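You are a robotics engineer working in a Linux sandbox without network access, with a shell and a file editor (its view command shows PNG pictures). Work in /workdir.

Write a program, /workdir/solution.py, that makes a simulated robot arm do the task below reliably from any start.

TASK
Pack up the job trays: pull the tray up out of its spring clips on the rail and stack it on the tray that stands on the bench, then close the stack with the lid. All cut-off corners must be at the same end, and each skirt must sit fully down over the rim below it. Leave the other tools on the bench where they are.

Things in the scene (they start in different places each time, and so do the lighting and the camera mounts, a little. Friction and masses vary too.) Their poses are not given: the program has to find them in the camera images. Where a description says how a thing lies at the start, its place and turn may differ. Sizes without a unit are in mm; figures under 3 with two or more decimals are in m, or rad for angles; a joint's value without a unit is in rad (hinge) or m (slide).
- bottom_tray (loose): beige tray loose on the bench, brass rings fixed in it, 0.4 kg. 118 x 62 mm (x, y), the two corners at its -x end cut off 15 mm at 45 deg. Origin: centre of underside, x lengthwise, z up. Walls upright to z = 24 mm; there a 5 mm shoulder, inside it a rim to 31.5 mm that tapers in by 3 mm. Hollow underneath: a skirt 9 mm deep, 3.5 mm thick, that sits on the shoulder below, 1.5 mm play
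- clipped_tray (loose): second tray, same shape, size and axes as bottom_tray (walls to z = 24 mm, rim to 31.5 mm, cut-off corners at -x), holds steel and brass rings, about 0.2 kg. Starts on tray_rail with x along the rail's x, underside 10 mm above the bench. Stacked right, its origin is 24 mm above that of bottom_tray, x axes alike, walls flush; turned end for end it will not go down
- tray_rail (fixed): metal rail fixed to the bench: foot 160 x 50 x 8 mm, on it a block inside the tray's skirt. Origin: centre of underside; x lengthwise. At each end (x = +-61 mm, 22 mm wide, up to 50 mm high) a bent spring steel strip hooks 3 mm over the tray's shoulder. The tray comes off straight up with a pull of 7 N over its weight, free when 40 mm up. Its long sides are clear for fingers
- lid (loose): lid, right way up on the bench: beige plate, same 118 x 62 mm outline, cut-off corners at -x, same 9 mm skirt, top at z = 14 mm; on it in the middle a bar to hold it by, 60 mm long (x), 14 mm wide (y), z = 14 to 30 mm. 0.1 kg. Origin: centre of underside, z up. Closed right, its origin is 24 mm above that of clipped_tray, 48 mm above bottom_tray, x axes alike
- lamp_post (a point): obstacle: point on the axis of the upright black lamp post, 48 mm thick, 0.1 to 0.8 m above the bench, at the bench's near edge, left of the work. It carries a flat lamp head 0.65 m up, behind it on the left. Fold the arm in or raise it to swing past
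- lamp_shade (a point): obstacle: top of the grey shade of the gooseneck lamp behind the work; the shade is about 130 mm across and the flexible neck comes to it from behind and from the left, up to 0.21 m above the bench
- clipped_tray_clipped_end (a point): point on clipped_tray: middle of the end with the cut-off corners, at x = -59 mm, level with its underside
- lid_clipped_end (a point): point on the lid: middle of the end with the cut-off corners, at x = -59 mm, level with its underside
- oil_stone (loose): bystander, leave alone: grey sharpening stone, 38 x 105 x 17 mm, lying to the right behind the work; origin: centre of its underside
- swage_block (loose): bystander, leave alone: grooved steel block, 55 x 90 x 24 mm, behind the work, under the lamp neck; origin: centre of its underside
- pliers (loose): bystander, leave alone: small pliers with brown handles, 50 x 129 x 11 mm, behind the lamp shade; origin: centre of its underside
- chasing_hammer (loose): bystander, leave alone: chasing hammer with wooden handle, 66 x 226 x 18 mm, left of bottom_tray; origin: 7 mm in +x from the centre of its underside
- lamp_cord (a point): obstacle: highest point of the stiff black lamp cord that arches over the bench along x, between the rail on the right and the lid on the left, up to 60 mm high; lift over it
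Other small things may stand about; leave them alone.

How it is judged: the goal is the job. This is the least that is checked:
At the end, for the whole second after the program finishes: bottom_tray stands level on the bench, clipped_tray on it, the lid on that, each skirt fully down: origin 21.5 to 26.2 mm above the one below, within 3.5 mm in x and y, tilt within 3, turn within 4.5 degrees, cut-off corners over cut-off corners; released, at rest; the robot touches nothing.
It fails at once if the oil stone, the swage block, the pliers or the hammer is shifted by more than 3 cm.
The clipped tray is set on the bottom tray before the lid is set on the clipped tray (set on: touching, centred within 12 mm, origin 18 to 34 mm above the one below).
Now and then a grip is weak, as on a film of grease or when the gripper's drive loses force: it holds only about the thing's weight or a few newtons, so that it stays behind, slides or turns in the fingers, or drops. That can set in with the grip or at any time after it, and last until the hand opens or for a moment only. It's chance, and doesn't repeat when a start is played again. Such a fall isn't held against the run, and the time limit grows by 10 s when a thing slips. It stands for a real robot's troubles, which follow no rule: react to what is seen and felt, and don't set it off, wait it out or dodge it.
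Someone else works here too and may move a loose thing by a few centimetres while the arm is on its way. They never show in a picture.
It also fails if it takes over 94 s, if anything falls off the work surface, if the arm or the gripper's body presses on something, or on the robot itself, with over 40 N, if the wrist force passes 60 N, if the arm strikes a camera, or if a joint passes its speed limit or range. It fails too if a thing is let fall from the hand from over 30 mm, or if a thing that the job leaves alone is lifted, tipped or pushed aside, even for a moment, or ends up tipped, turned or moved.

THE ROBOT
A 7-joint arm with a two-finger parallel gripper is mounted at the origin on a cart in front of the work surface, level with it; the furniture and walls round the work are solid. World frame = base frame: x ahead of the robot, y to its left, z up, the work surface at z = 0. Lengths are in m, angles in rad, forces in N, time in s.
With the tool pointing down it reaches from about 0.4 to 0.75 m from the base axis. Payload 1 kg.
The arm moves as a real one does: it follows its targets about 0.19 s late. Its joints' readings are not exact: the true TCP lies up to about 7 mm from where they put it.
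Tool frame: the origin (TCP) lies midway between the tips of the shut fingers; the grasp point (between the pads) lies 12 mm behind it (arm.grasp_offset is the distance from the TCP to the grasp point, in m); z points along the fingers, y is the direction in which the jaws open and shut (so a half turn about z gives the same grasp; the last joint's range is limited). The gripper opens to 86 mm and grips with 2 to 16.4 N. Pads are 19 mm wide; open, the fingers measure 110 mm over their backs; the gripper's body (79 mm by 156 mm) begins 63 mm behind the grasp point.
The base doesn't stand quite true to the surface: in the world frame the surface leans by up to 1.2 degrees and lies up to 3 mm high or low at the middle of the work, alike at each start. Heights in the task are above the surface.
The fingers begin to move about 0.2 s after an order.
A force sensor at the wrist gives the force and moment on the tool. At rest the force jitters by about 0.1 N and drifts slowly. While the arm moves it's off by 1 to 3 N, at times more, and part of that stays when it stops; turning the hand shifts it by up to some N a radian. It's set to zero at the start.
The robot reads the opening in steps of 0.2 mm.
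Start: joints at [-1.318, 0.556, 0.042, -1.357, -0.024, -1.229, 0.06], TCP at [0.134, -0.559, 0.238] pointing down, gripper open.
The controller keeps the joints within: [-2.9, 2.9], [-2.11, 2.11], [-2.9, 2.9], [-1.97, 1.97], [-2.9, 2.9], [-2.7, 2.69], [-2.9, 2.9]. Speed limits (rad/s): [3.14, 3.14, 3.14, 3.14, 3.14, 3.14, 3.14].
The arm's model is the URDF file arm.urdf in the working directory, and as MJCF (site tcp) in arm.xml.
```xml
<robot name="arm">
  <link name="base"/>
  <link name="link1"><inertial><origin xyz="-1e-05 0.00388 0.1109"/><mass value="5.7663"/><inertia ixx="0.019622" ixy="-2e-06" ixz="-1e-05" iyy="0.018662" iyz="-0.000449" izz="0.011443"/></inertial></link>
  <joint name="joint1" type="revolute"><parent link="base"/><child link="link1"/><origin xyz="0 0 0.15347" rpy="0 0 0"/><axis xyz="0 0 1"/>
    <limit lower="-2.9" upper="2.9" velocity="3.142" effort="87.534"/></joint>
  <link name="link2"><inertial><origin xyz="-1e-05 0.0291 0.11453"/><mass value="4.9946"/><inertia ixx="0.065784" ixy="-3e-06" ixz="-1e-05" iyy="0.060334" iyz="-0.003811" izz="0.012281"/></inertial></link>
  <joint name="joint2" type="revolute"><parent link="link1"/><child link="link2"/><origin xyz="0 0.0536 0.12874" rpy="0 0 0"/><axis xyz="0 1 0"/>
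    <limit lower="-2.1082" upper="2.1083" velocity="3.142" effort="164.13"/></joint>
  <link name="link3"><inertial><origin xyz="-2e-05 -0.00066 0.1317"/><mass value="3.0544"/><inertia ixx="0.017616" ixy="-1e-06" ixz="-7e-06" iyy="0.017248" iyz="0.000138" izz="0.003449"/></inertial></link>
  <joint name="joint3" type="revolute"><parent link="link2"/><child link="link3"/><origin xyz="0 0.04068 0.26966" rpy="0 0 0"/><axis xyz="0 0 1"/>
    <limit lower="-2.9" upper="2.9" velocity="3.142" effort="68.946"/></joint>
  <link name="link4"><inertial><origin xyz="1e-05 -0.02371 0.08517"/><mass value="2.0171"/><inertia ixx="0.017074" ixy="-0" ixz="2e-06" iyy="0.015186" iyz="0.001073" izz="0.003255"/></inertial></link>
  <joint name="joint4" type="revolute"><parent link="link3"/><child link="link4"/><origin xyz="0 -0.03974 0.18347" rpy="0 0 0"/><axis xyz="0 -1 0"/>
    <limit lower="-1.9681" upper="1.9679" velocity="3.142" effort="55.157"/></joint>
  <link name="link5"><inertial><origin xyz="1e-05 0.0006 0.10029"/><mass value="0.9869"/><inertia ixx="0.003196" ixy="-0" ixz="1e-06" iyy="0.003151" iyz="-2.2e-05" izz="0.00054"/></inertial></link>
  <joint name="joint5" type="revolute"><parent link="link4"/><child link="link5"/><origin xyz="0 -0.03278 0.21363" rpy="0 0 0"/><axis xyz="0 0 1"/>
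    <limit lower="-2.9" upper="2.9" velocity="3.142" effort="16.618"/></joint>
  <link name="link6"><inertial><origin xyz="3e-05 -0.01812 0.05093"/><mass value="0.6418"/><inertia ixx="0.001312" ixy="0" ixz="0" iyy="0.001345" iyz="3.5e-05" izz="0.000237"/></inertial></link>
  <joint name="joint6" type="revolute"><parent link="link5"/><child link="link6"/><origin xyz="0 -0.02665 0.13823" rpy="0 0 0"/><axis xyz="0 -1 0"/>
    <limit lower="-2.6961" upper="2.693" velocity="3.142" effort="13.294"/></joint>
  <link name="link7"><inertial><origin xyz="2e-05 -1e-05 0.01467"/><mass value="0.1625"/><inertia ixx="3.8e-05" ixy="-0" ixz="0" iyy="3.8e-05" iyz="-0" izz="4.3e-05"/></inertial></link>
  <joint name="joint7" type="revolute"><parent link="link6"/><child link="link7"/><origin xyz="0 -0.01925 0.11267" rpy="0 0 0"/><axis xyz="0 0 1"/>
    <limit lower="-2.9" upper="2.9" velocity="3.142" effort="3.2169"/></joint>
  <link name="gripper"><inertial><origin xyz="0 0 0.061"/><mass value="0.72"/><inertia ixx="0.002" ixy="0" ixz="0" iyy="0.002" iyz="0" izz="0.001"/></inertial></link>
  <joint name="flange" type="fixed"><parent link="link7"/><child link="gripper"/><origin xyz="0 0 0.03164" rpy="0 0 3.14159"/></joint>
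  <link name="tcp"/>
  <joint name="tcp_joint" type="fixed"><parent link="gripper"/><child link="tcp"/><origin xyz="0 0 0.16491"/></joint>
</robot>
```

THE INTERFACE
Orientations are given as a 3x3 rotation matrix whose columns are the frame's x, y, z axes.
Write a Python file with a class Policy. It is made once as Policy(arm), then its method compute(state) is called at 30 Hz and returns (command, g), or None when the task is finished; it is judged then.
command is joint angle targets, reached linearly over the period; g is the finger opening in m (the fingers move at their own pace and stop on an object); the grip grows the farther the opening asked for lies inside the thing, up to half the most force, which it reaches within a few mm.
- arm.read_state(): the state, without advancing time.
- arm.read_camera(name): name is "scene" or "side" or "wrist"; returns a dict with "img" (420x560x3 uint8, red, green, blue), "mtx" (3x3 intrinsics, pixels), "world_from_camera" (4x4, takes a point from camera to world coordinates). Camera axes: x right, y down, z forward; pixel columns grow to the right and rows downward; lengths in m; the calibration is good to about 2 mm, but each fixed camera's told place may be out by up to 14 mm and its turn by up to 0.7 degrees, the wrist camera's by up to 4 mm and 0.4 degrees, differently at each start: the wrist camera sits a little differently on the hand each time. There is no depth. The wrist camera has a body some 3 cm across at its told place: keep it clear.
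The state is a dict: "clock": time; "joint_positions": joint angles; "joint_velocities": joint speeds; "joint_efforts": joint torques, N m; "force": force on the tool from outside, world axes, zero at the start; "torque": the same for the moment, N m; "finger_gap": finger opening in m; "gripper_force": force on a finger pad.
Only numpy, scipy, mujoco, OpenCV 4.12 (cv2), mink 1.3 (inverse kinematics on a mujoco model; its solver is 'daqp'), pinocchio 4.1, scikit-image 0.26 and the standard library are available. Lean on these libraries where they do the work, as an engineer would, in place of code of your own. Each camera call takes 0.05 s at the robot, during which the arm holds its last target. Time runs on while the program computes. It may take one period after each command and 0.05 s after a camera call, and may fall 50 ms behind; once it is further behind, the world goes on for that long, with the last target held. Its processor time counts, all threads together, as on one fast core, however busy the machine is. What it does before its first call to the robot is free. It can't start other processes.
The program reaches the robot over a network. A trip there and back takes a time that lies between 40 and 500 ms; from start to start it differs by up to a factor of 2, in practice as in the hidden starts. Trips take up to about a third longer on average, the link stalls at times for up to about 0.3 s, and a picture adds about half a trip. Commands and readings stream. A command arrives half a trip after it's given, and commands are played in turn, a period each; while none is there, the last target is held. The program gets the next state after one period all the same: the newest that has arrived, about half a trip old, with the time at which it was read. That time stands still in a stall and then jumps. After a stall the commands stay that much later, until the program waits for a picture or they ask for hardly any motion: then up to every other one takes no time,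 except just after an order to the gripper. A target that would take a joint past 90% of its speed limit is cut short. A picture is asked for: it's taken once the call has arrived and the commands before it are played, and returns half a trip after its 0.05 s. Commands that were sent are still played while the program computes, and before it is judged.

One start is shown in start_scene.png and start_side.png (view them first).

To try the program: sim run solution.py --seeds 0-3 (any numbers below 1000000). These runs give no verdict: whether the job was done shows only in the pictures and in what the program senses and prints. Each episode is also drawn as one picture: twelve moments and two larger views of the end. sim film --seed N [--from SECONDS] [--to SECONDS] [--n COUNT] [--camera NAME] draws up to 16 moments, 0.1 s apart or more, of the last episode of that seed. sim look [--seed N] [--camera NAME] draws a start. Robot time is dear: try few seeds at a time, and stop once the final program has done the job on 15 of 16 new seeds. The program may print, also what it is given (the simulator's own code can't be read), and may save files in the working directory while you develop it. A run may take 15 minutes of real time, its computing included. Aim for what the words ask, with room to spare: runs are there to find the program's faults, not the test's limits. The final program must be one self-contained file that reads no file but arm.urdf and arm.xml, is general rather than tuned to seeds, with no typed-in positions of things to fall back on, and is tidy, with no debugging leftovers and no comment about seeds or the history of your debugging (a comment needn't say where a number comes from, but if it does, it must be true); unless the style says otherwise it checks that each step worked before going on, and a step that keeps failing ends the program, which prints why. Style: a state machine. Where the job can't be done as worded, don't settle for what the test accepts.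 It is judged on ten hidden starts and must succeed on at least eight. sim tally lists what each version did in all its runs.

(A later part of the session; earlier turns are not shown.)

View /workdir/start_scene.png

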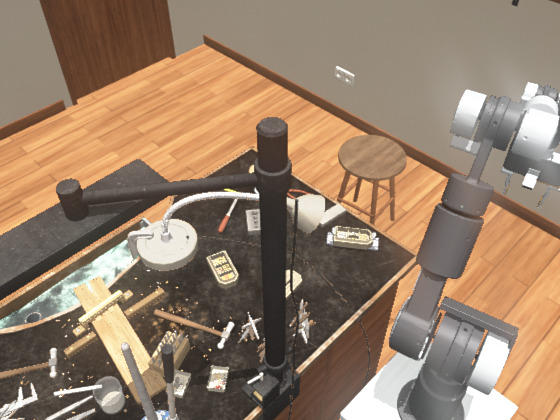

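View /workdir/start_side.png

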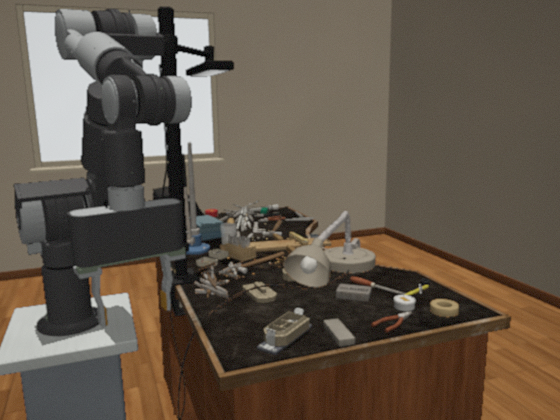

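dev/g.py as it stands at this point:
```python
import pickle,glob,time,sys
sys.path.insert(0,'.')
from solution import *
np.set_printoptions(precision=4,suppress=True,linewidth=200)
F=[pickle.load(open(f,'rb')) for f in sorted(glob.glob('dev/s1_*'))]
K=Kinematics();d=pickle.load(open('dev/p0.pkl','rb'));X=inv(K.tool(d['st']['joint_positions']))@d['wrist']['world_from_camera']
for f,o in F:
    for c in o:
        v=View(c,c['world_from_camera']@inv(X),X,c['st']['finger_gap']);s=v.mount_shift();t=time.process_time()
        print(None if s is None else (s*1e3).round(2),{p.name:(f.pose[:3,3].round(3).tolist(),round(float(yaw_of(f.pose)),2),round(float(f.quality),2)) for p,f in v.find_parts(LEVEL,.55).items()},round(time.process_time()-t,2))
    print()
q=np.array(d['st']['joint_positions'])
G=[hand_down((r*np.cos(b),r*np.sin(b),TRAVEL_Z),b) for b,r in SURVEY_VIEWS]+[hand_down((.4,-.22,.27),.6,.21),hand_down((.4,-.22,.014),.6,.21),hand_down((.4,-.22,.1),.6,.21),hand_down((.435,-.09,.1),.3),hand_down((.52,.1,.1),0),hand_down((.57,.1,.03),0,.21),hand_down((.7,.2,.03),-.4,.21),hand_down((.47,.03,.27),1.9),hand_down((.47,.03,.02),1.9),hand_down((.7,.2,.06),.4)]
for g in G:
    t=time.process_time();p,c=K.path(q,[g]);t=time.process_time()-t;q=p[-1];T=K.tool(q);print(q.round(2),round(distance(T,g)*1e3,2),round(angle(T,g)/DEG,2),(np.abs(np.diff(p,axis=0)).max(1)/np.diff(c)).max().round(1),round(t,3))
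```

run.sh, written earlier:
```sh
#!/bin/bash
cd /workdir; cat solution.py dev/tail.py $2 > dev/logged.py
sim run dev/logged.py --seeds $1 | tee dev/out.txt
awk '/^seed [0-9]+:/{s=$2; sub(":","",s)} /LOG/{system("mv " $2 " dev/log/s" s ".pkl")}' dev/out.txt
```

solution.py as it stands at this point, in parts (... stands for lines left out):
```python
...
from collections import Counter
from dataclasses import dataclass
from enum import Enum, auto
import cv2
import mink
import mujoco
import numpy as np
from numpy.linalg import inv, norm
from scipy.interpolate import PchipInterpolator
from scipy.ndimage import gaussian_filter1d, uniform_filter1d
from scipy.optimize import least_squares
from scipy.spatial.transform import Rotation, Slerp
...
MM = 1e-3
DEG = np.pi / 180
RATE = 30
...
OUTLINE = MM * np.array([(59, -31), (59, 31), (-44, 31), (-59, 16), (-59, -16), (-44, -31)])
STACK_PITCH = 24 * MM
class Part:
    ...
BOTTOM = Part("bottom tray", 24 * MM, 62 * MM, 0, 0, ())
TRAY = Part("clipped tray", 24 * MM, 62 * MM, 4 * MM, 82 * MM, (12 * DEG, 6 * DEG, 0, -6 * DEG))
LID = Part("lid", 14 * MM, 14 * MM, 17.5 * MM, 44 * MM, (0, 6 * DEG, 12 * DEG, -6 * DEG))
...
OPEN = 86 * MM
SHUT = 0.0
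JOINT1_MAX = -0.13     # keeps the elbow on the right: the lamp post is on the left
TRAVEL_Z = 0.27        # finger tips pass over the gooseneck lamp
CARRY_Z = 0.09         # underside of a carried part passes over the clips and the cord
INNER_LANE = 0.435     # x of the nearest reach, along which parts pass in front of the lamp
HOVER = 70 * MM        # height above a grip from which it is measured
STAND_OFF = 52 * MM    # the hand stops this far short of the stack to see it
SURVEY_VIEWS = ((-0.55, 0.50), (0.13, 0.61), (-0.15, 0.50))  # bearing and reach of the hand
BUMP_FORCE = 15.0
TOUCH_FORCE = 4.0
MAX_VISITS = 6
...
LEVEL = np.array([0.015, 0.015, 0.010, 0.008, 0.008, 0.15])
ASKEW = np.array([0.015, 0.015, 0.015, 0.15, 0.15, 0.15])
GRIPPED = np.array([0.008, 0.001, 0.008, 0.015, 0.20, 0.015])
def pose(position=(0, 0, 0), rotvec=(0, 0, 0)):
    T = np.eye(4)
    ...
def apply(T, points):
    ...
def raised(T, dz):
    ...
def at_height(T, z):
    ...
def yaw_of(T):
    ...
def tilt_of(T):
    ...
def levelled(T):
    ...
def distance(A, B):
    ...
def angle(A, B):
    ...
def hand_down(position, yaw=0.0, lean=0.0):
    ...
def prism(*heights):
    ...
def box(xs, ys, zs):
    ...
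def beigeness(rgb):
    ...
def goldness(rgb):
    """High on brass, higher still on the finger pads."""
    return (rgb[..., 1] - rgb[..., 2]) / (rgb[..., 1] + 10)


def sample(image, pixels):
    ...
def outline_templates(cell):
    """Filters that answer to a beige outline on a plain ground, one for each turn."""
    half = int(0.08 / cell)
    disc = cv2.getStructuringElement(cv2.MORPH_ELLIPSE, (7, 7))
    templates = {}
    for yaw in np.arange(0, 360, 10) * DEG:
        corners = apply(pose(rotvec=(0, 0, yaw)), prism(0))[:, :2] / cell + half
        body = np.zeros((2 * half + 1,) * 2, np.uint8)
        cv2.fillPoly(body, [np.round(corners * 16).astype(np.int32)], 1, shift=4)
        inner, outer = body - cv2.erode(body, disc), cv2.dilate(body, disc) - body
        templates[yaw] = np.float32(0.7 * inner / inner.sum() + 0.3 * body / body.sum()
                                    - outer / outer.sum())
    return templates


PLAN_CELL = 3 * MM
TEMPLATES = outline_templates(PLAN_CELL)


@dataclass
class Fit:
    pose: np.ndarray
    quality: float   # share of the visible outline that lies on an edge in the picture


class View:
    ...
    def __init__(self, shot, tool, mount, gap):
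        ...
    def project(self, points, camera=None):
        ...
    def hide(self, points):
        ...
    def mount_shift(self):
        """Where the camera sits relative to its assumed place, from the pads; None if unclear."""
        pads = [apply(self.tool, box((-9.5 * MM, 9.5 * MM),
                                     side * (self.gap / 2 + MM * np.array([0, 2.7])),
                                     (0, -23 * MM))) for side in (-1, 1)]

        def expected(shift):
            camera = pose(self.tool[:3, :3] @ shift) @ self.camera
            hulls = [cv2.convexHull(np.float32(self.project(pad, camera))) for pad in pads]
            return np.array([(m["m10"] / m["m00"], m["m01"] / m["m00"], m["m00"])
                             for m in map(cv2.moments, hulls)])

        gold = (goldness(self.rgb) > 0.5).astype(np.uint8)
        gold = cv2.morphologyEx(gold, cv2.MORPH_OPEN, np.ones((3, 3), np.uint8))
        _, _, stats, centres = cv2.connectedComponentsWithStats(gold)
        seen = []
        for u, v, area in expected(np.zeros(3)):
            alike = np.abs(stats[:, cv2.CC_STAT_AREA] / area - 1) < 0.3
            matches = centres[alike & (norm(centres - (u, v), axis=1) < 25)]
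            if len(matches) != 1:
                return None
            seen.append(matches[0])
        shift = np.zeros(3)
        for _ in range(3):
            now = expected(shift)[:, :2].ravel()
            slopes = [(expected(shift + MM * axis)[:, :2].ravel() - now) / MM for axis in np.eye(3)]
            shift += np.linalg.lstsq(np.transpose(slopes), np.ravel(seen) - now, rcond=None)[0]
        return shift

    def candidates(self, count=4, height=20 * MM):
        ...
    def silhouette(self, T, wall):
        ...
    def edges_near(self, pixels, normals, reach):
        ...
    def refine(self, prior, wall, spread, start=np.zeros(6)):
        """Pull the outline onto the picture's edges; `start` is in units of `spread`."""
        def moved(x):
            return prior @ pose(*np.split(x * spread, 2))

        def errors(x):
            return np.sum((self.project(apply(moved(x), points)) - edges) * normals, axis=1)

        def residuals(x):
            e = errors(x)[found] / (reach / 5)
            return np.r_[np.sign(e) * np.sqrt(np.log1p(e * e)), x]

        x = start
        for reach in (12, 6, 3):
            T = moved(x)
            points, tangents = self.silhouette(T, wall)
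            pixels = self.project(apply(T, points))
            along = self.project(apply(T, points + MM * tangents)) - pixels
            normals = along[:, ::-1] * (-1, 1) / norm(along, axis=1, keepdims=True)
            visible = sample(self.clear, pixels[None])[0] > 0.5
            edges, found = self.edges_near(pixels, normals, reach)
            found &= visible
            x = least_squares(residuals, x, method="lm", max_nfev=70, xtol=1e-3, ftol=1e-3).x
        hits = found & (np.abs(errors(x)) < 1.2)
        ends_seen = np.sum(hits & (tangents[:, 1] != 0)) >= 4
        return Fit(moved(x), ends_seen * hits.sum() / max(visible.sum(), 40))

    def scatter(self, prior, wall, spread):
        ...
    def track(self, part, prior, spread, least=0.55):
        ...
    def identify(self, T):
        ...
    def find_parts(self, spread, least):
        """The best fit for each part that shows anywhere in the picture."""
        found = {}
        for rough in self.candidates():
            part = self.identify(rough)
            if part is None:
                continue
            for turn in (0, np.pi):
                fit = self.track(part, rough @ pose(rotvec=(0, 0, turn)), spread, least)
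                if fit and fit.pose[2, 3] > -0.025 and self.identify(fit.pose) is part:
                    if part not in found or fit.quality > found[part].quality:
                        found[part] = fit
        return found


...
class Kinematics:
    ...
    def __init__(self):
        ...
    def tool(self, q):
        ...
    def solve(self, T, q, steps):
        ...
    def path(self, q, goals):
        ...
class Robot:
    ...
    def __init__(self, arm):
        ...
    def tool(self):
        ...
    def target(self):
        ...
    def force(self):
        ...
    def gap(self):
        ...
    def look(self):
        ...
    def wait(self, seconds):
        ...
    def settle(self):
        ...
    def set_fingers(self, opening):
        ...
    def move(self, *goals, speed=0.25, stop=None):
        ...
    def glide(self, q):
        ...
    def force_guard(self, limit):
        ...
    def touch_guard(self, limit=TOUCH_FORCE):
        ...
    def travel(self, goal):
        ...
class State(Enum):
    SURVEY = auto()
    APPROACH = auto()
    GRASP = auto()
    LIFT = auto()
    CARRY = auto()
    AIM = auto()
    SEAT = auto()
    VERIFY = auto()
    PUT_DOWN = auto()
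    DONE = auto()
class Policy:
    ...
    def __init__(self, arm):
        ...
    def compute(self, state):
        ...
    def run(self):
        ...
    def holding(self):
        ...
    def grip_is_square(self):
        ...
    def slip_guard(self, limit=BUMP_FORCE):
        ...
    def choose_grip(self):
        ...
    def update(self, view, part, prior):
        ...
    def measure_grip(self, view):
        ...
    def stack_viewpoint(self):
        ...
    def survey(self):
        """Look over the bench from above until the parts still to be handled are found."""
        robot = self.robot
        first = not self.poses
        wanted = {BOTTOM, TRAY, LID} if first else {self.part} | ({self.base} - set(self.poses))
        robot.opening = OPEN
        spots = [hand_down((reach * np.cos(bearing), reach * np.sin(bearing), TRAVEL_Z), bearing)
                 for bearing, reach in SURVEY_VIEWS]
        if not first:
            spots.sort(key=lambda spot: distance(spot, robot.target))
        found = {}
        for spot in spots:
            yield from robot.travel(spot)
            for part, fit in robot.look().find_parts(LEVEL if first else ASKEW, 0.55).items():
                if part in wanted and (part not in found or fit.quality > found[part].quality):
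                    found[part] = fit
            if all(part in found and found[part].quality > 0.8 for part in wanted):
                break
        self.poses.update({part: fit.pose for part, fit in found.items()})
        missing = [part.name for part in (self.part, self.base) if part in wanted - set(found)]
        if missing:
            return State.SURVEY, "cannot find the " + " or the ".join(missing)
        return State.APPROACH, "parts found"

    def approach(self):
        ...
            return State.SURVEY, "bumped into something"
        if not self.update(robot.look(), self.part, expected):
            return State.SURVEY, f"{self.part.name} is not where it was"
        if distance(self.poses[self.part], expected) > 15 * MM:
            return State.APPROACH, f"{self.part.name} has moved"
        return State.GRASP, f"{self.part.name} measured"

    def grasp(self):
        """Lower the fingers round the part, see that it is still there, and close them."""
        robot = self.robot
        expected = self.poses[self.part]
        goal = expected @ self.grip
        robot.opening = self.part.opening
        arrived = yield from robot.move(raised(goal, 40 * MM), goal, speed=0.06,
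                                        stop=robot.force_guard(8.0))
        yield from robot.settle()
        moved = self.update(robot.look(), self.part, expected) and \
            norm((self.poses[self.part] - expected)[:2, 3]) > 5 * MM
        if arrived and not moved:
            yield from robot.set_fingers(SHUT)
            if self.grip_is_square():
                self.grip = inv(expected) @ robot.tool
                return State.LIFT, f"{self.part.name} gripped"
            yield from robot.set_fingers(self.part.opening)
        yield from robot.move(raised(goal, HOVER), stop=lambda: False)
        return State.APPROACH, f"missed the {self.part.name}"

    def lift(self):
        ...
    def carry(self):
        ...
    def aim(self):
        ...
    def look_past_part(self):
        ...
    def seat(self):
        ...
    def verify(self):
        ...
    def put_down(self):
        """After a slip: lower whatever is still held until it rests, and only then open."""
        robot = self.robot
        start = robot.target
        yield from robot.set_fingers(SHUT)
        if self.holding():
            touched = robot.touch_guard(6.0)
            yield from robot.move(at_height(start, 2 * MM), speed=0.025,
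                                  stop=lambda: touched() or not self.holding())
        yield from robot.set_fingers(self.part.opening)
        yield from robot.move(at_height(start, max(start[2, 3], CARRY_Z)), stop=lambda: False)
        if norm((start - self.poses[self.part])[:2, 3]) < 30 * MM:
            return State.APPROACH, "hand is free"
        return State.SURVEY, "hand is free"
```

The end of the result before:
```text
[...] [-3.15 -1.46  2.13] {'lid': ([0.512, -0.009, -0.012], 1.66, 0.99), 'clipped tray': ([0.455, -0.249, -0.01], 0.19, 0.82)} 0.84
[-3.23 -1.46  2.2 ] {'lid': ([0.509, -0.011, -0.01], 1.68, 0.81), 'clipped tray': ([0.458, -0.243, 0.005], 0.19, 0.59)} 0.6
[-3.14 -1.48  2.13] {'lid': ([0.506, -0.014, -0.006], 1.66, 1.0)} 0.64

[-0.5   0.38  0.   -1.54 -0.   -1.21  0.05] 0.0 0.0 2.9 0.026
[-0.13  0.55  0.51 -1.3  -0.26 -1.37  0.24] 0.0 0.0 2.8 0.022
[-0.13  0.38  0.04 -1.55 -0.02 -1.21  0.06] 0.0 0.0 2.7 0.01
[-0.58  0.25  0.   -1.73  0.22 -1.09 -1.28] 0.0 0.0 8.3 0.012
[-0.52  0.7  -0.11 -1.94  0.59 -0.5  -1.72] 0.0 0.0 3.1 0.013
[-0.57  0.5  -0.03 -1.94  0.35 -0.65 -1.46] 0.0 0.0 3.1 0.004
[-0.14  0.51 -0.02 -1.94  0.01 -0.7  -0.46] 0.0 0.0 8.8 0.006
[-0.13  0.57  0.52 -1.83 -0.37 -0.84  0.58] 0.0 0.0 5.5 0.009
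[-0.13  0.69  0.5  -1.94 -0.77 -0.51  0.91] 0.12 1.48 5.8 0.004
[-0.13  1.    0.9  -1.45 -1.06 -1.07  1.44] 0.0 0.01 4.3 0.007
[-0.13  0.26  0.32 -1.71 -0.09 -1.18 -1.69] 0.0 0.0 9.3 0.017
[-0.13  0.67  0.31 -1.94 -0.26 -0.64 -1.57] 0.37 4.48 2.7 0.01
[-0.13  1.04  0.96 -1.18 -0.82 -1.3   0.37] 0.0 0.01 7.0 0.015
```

```bash
cd /workdir; cat > dev/h.py <<'E'
import pickle,glob,sys
sys.path.insert(0,'.')
from solution import *
F=[pickle.load(open(f,'rb')) for f in sorted(glob.glob('dev/s1_*'))]
o=[np.clip(goldness(o[1]['img'].astype('f4'))[240:360,80:380]*300,0,255).astype('u1') for f,o in F]
cv2.imwrite('dev/v0.png',cv2.applyColorMap(cv2.resize(np.vstack([np.hstack(o[i:i+2]) for i in (0,2,4)]),None,fx=2.5,fy=2.5),cv2.COLORMAP_JET))
print(o[4][55,25:75]/300)
E
python3 dev/h.py
cat > dev/cal.py <<'E'

def _run(s):
    r=s.robot; np.set_printoptions(precision=2,suppress=True)
    yield from s.survey()
    print('shift',(r.mount-r.told_mount)[:3,3]*1e3)
    L=s.poses[LID]
    yield from r.travel(hand_down((*L[:2,3],.125),0))
    for z,y in ((.125,0),(.125,-1.5),(.2,-1.5),(.2,0),(.2,1.6),(.125,1.6),(.06,1.6)):
        yield from r.move(hand_down((*L[:2,3],z),y)); yield from r.settle()
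        v=r.look();f=v.track(LID,L,ASKEW);print(z,y,f.pose[:3,3]*1e3,f.pose[:2,2]/DEG,round(yaw_of(f.pose)/DEG,2),round(f.quality,2))
    L=f.pose
    for g in (.06,.03,.014):
        yield from r.set_fingers(g);v=r.look();m=v.mount_shift();print(r.gap,None if m is None else m*1e3)
    yield from r.set_fingers(0)
    yield from r.move(levelled(L)@hand_down((0,0,.038)));yield from r.settle();f0=r.force
    for z in np.arange(.036,.02,-.0007):
        yield from r.move(levelled(L)@hand_down((0,0,z)));yield from r.settle();print(round(z*1e3,1),round((r.tool[2,3]-L[2,3])*1e3,2),r.force-f0)
        if r.force[2]-f0[2]>8:break
    yield from r.move(raised(r.target,.03),stop=lambda:False)
_P.run=_run
E
dev/run.sh 2-3 dev/cal.py
```

View /workdir/dev/v0.png

```text
[0.         0.00666667 0.         0.         0.         0.
 0.11       0.44333333 0.64666667 0.64       0.62       0.63
 0.60333333 0.60666667 0.62333333 0.63666667 0.59       0.52333333
 0.52333333 0.59       0.62       0.61333333 0.56666667 0.49333333
 0.56       0.62666667 0.6        0.57666667 0.51666667 0.55666667
 0.61333333 0.61333333 0.55666667 0.48666667 0.58666667 0.61666667
 0.6        0.50333333 0.56666667 0.60666667 0.60666667 0.52333333
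 0.33333333 0.13666667 0.13333333 0.14       0.15333333 0.12333333
 0.10666667 0.12666667]
seed 2: stopped at 7.87 s: the program stopped with an error, or used up its computing time (7.87 s, 0.91 s of it while the program computed)
  peaks (forces smoothed over 0.04 s; joint_speed as a share of its limit): {'wrist_N': 1.32, 'joint_speed': 0.48}
  printed:
    Traceback (most recent call last):
      File "/workdir/dev/logged.py", line 789, in compute
        r=_P.compute(s,st)
      File "/workdir/dev/logged.py", line 540, in compute
        return next(self.commands, None)
      File "/workdir/dev/logged.py", line 802, in _run
        v=r.look();f=v.track(LID,L,ASKEW);print(z,y,f.pose[:3,3]*1e3,f.pose[:2,2]/DEG,round(yaw_of(f.pose)/DEG,2),round(f.quality,2))
                                                    ^^^^^^
    AttributeError: 'NoneType' object has no attribute 'pose'
    LOG dev/log/1799218484.980.pkl
    shift [ 2.69 -1.06  3.29]
seed 3: ran (25.56 s, 0.64 s of it while the program computed)
  peaks (forces smoothed over 0.04 s; joint_speed as a share of its limit): {'wrist_N': 10.51, 'joint_speed': 0.56}; upsets: ['bottom_tray was moved 25 mm at 3.4 s']
  printed:
    LOG dev/log/1799218485.059.pkl
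    shift [-0.58 -0.62  5.51]
    0.125 0 [484.45  15.77  -8.64] [-0.58 -0.38] 108.91 0.95
    0.125 -1.5 [485.09  15.86  -9.39] [0.92 0.58] 109.36 0.97
    0.2 -1.5 [485.29  16.82  -9.63] [1.06 0.6 ] 109.31 1.0
    0.2 0 [484.53  16.91  -8.18] [-0.33  0.08] 109.14 1.0
    0.2 1.6 [483.99  15.94  -8.91] [-1.74  0.38] 109.32 1.0
    0.125 1.6 [484.12  15.16  -8.4 ] [-0.17  0.51] 109.15 1.0
    0.06 1.6 [484.26  14.58  -8.19] [0.02 0.69] 109.09 0.94
    0.06003 [-0.   -0.05 -0.09]
    0.029928 [ 0.16 -0.04 -0.22]
    0.01392 None
    36.0 36.05 [ 0.25  0.03 -0.2 ]
    35.3 35.32 [ 0.11  0.16 -0.15]
    34.6 34.71 [0.12 0.29 0.72]
    33.9 34.54 [-0.83  0.8   5.93]
    33.2 34.48 [-1.97  1.47 10.01]
seed 2 drawn, picture: /workdir/pics/film_9_2.png
seed 3 drawn, picture: /workdir/pics/film_9_3.png
2 run
```

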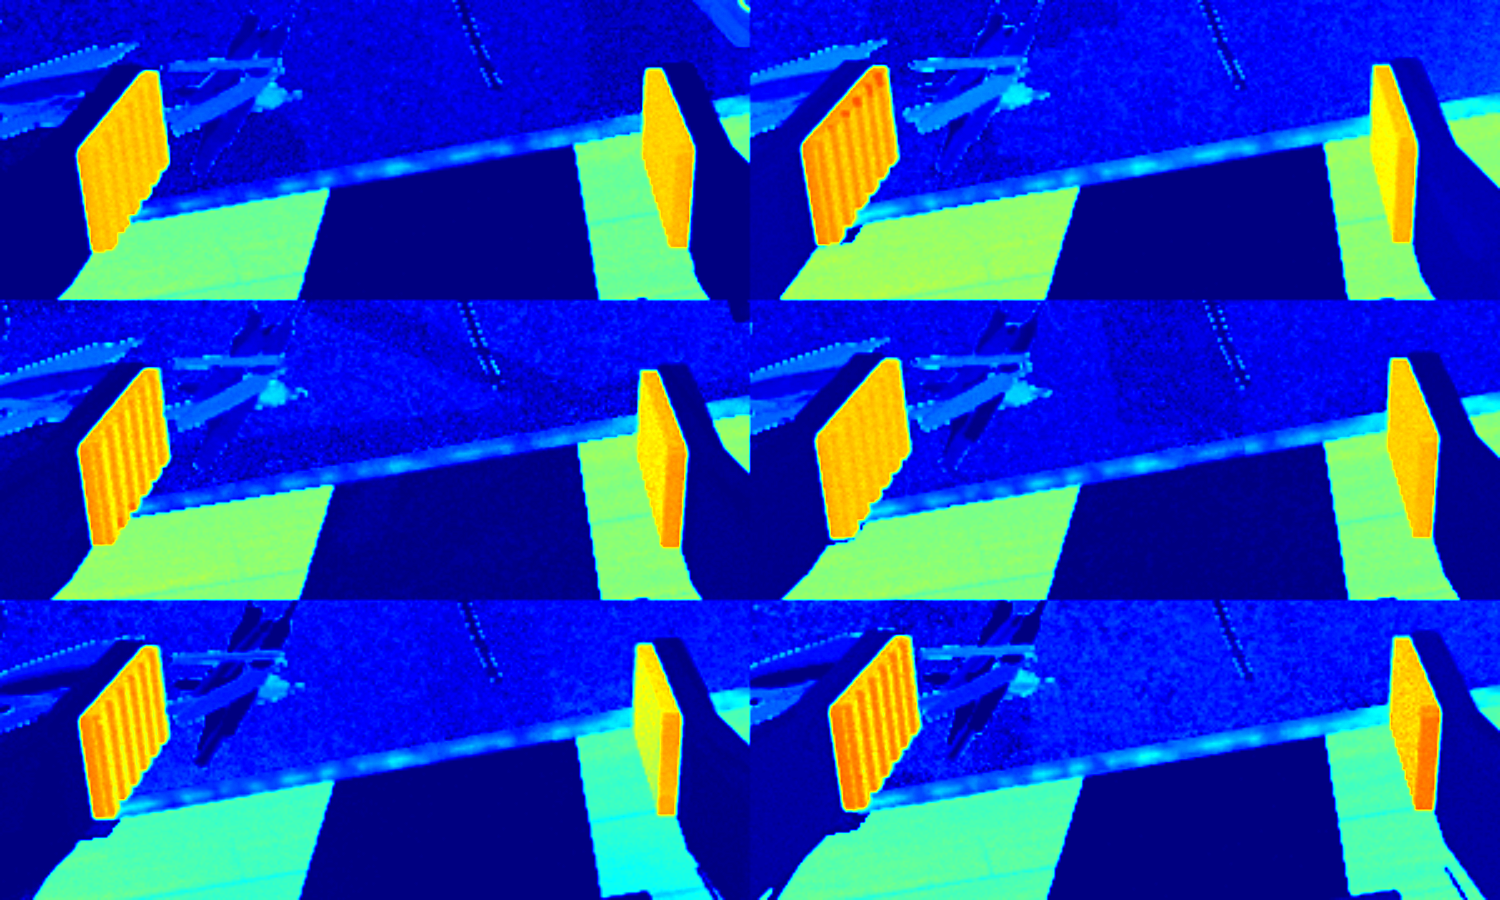

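```bash
cd /workdir; cat > dev/lv.py <<'E'
import pickle,sys
sys.path.insert(0,'.')
from solution import *
np.set_printoptions(precision=2,suppress=True,linewidth=200)
PARTS={p.name:p for p in (BOTTOM,TRAY,LID)}
def load(s):
    L={'views':[],'trace':[],'tracks':[]};f=open(f'dev/log/s{s}.pkl','rb')
    while 1:
        try:d=pickle.load(f)
        except Exception:return L
        for k in L:L[k]+=d[k]
def draw(im,v,T,wall,col,k=1):
    for p in v.project(apply(T,v.silhouette(T,wall)[0])): cv2.circle(im,tuple(((p+.5)*k-.5).round().astype(int).tolist()),1,col,-1)
def grid(o,n):
    o=o+[o[0]*0]*(-len(o)%n);return np.vstack([np.hstack(o[i:i+n]) for i in range(0,len(o),n)])
if __name__=='__main__':
    L=load(sys.argv[1]);o=[];sel=[int(a) for a in sys.argv[2:]] or range(len(L['views']))
    for i in sel:
        a=L['views'][i];v=View(*a[:4]);im=a[0]['img'][:,:,::-1].copy();best={}
        for j,n,pr,sp,T,q in L['tracks']:
            if j==i and q>best.get(n,(0,-1))[1]:best[n]=(T,q)
        for n,(T,q) in best.items():
            draw(im,v,T,PARTS[n].wall,(0,255,0) if q>.55 else (0,0,255));G=inv(v.tool)@T
            print(i,round(a[4],1),n,T[:3,3]*1e3,'n',T[:2,2]/DEG,'yaw',round(yaw_of(T)/DEG,2),'q',round(q,2),'| in tool',G[:3,3]*1e3,G[:2,2]/DEG,round(G[1,0]/DEG,2))
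        cv2.putText(im,f'{i} t={a[4]:.1f}',(5,20),0,.7,(0,255,255),2);o.append(im)
    cv2.imwrite('dev/v0.png',grid(o,3 if len(o)<10 else 4))
E
python3 dev/lv.py 2
```

View /workdir/dev/v0.png

```text
1 1.9 clipped tray [ 438.02 -240.25    4.71] n [-0.28  0.22] yaw 7.57 q 0.83 | in tool [ -0.46 -24.26 265.5 ] [-0.33 -0.12] -36.19
1 1.9 lid [537.29  37.17 -24.2 ] n [-0.11 -0.11] yaw 101.52 q 0.74 | in tool [ -61.31 -312.52  294.76] [-0.01  0.08] -41.82
2 4.3 bottom tray [657.84  76.21  -6.15] n [-0.11  0.03] yaw -9.21 q 1.0 | in tool [ 52.6   10.03 276.12] [-0.12  0.01] 16.47
2 4.3 lid [557.25 357.62  19.62] n [-0.03 -0.03] yaw -67.5 q 0.94 | in tool [ -10.42 -282.07  250.08] [-0.06  0.08] 55.34
```

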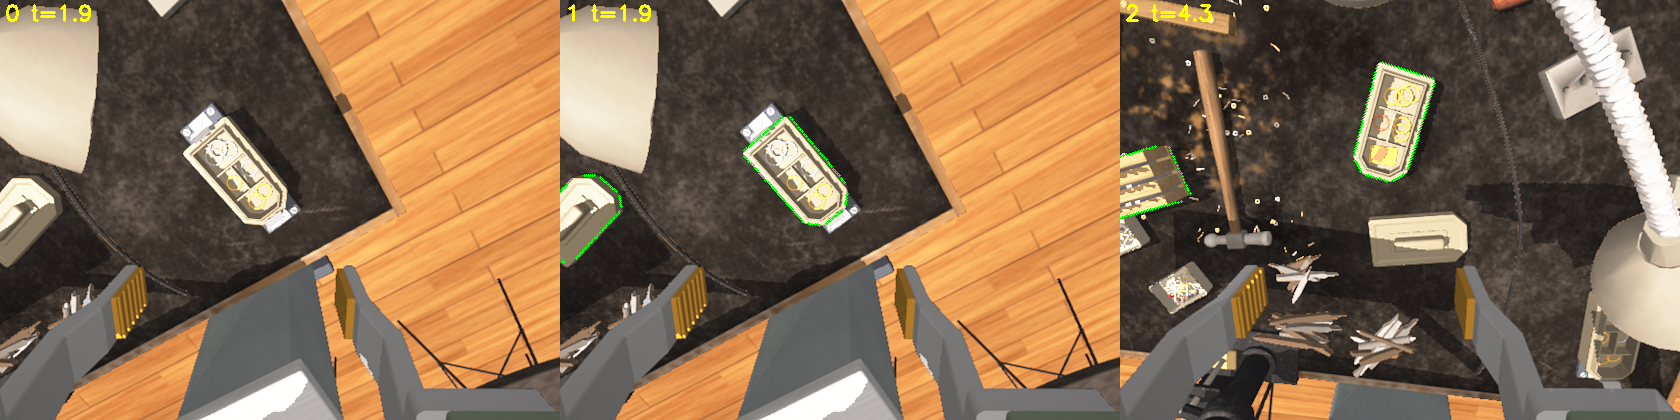

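```bash
cd /workdir; cat > dev/ed.py <<'E'
def edit(*pairs):
    s=open('/workdir/solution.py').read()
    for a,b in pairs:
        if isinstance(a,tuple):
            i=s.index(a[0]);j=s.index(a[1],i);s=s[:i]+b+s[j:]
        else:
            assert s.count(a)==1,(s.count(a),a);s=s.replace(a,b)
    open('/workdir/solution.py','w').write(s)
E
cat > dev/t.py <<'E'
from ed import edit
edit(("(rgb[..., 1] + 10)\n","(rgb[..., 1] + 3)\n"),("> 0.5).astype(np.uint8)","> 0.51).astype(np.uint8)"),("> 0.33))","> 0.36))"),
("(0, -23 * MM))) for side","(-4.4 * MM, -27.4 * MM))) for side"),
("    quality: float   # share of the visible outline that lies on an edge in the picture\n","    quality: float   # share of the visible outline that lies on an edge in the picture\n    cover: float     # the same as a share of the whole outline\n"),
("max(visible.sum(), 40))","max(visible.sum(), 40), hits.mean())"),
("if fit and fit.pose[2, 3] > -0.025 and self","if fit and fit.cover > least and self"),
("""if part not in found or fit.quality > found[part].quality:
                        found""","""if part not in found or fit.cover > found[part].cover:
                        found"""),
("(part not in found or fit.quality > found[part].quality)","(part not in found or fit.cover > found[part].cover)"),
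("found[part].quality > 0.8","found[part].cover > 0.75"),
(("    def grasp(self):","            yield from robot.set_fingers(SHUT)\n            if"),'''    def grasp(self):
        """Measure the part once more from just above it, then go down and close the fingers."""
        robot = self.robot
        expected = self.poses[self.part]
        yield from robot.move(raised(expected @ self.grip, 36 * MM))
        yield from robot.settle()
        if not self.update(robot.look(), self.part, expected) \\
                or distance(self.poses[self.part], expected) > 8 * MM:
            return State.APPROACH, f"{self.part.name} has moved"
        expected = self.poses[self.part]
        goal = expected @ self.grip
        robot.opening = self.part.opening
        if (yield from robot.move(goal, speed=0.04, stop=robot.force_guard(8.0))):
            yield from robot.wait(0.2)
'''))
E
python3 dev/t.py; sed -i 's/s.idx=len(_LOG\[.views.\]); _LOG/s.idx=len(_LOG["views"]); _LOG/' dev/tail.py; python3 dev/g.py | cut -c1-22 | awk 'NR%5==1' | head -6; dev/run.sh 4-5; python3 dev/lv.py 5
```

View /workdir/dev/v0.png

```text
[ 1.78 -1.72  0.59] {'
[1.29 2.2  0.07] {'lid
[ 2.66 -1.06 -1.23] {'
[-0.56 -0.6   1.04] {'
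[-1.08 -0.54 -3.59] {'
[-3.13 -1.48 -2.34] {'
seed 4: ran (42.1 s, 0.88 s of it while the program computed)
  peaks (forces smoothed over 0.04 s; joint_speed as a share of its limit): {'wrist_N': 9.64, 'joint_speed': 0.56}
  printed:
    LOG dev/log/1799218992.453.pkl
      6.1 s  parts found -> APPROACH
      9.0 s  clipped tray measured -> GRASP
     11.8 s  clipped tray gripped -> LIFT
     13.5 s  clipped tray lifted -> CARRY
     16.7 s  clipped tray at the stack -> AIM
     16.7 s  bottom tray measured -> SEAT
     21.1 s  clipped tray released -0.3 mm from its seat -> VERIFY
     22.2 s  clipped tray is down (-0.3 mm, tilt 0.8 deg) -> APPROACH
     27.0 s  lid measured -> GRASP
     29.9 s  lid gripped -> LIFT
     31.8 s  lid lifted -> CARRY
     34.7 s  lid at the stack -> AIM
     34.7 s  clipped tray measured -> SEAT
     39.6 s  lid released -2.6 mm from its seat -> VERIFY
     40.6 s  lid is down (-1.7 mm, tilt 0.6 deg) -> DONE
seed 5: ran (40.98 s, 1.11 s of it while the program computed)
  peaks (forces smoothed over 0.04 s; joint_speed as a share of its limit): {'wrist_N': 9.44, 'joint_speed': 0.56}
  printed:
    LOG dev/log/1799218992.379.pkl
      6.1 s  parts found -> APPROACH
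      8.8 s  clipped tray measured -> GRASP
     11.5 s  clipped tray gripped -> LIFT
     13.2 s  clipped tray lifted -> CARRY
     16.2 s  clipped tray at the stack -> AIM
     16.2 s  bottom tray measured -> SEAT
     20.6 s  clipped tray released -0.5 mm from its seat -> VERIFY
     21.5 s  clipped tray is down (-0.3 mm, tilt 0.7 deg) -> APPROACH
     26.4 s  lid measured -> GRASP
     29.1 s  lid gripped -> LIFT
     31.0 s  lid lifted -> CARRY
     34.0 s  lid at the stack -> AIM
     34.0 s  clipped tray measured -> SEAT
     38.6 s  lid released -1.6 mm from its seat -> VERIFY
     39.5 s  lid is down (-1.4 mm, tilt 1.0 deg) -> DONE
seed 4 drawn, picture: /workdir/pics/film_11_4.png
seed 5 drawn, picture: /workdir/pics/film_11_5.png
2 run
1 1.9 clipped tray [ 461.81 -242.42    9.28] n [ 0.01 -0.06] yaw 11.1 q 0.74 | in tool [ 20.96 -34.88 260.95] [ 0.06 -0.03] -38.86
1 1.9 lid [515.43  -6.76  -6.91] n [-0.18 -0.38] yaw 95.34 q 0.95 | in tool [ -56.88 -263.67  277.42] [0.07 0.34] -45.79
2 4.2 bottom tray [674.3  181.48  -3.36] n [-0.14  0.04] yaw -11.86 q 0.96 | in tool [ 82.67 -91.71 273.25] [-0.15 -0.02] 19.02
2 4.2 lid [556.1  360.48  24.11] n [-0.03 -0.02] yaw -67.35 q 0.94 | in tool [ -11.09 -284.63  245.68] [-0.05  0.06] 55.31
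3 6.1 lid [509.27  -8.53  -7.49] n [-0.17 -0.04] yaw 95.07 q 1.0 | in tool [  4.29 -67.14 277.32] [-0.18  0.05] -55.68
3 6.1 clipped tray [ 445.44 -255.99  -21.25] n [-0.09 -0.03] yaw 10.81 q 0.73 | in tool [-22.05 187.06 291.04] [-0.1   0.03] -18.99
4 8.8 clipped tray [ 460.3  -243.76    9.37] n [-0.57 -0.12] yaw 10.95 q 0.91 | in tool [-20.34   0.02  73.  ] [11.42  0.08] 0.14
5 9.7 clipped tray [ 460.08 -244.21    9.6 ] n [-0.46  0.  ] yaw 10.92 q 0.92 | in tool [-12.     0.62  38.87] [12.07 -0.11] 0.07
6 13.2 clipped tray [ 462.7  -243.81   74.06] n [-5.04  0.1 ] yaw 10.88 q 1.0 | in tool [-3.86  0.45 19.24] [ 7.45 -0.97] 0.07
7 16.2 clipped tray [619.58 191.73  71.47] n [ 7.49 -0.32] yaw -12.04 q 0.92 | in tool [-3.91  0.52 19.39] [ 7.42 -1.21] 0.13
7 16.2 bottom tray [672.03 179.66  -4.28] n [ 0. -0.] yaw -11.92 q 0.98 | in tool [49.88  1.48 95.17] [0.03 0.03] 0.02
8 21.4 clipped tray [672.65 179.76  19.41] n [-0.52  0.52] yaw -11.87 q 0.99 | in tool [52.27 17.64 93.77] [-0.59 -0.4 ] 0.03
9 26.4 lid [508.05 -13.24  -4.29] n [ 0.1  -0.07] yaw 95.09 q 1.0 | in tool [-3.05 -2.28 85.83] [-0.14  0.38] -0.14
10 27.2 lid [508.13 -13.38  -3.88] n [-0.04  0.14] yaw 95.02 q 1.0 | in tool [-0.71 -0.18 53.57] [ 0.27 -0.09] 0.11
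11 31.0 lid [507.74 -11.36  90.01] n [-0.25  1.  ] yaw 94.99 q 0.91 | in tool [ 1.69  0.02 17.2 ] [ 0.89 -0.17] 0.07
12 34.0 lid [621.97 190.19 109.17] n [-0.29  0.28] yaw -11.83 q 0.98 | in tool [ 0.3   0.12 18.06] [-0.32 -0.21] -0.02
12 34.0 clipped tray [672.67 179.96  19.69] n [-0.    0.04] yaw -11.78 q 1.0 | in tool [ 52.    -0.28 107.55] [ 0.01 -0.04] -0.07
13 39.5 lid [674.11 179.21  42.32] n [-0.05  1.04] yaw -12.07 q 0.99 | in tool [53.33 18.72 85.12] [-0.28 -1.02] 0.31
```

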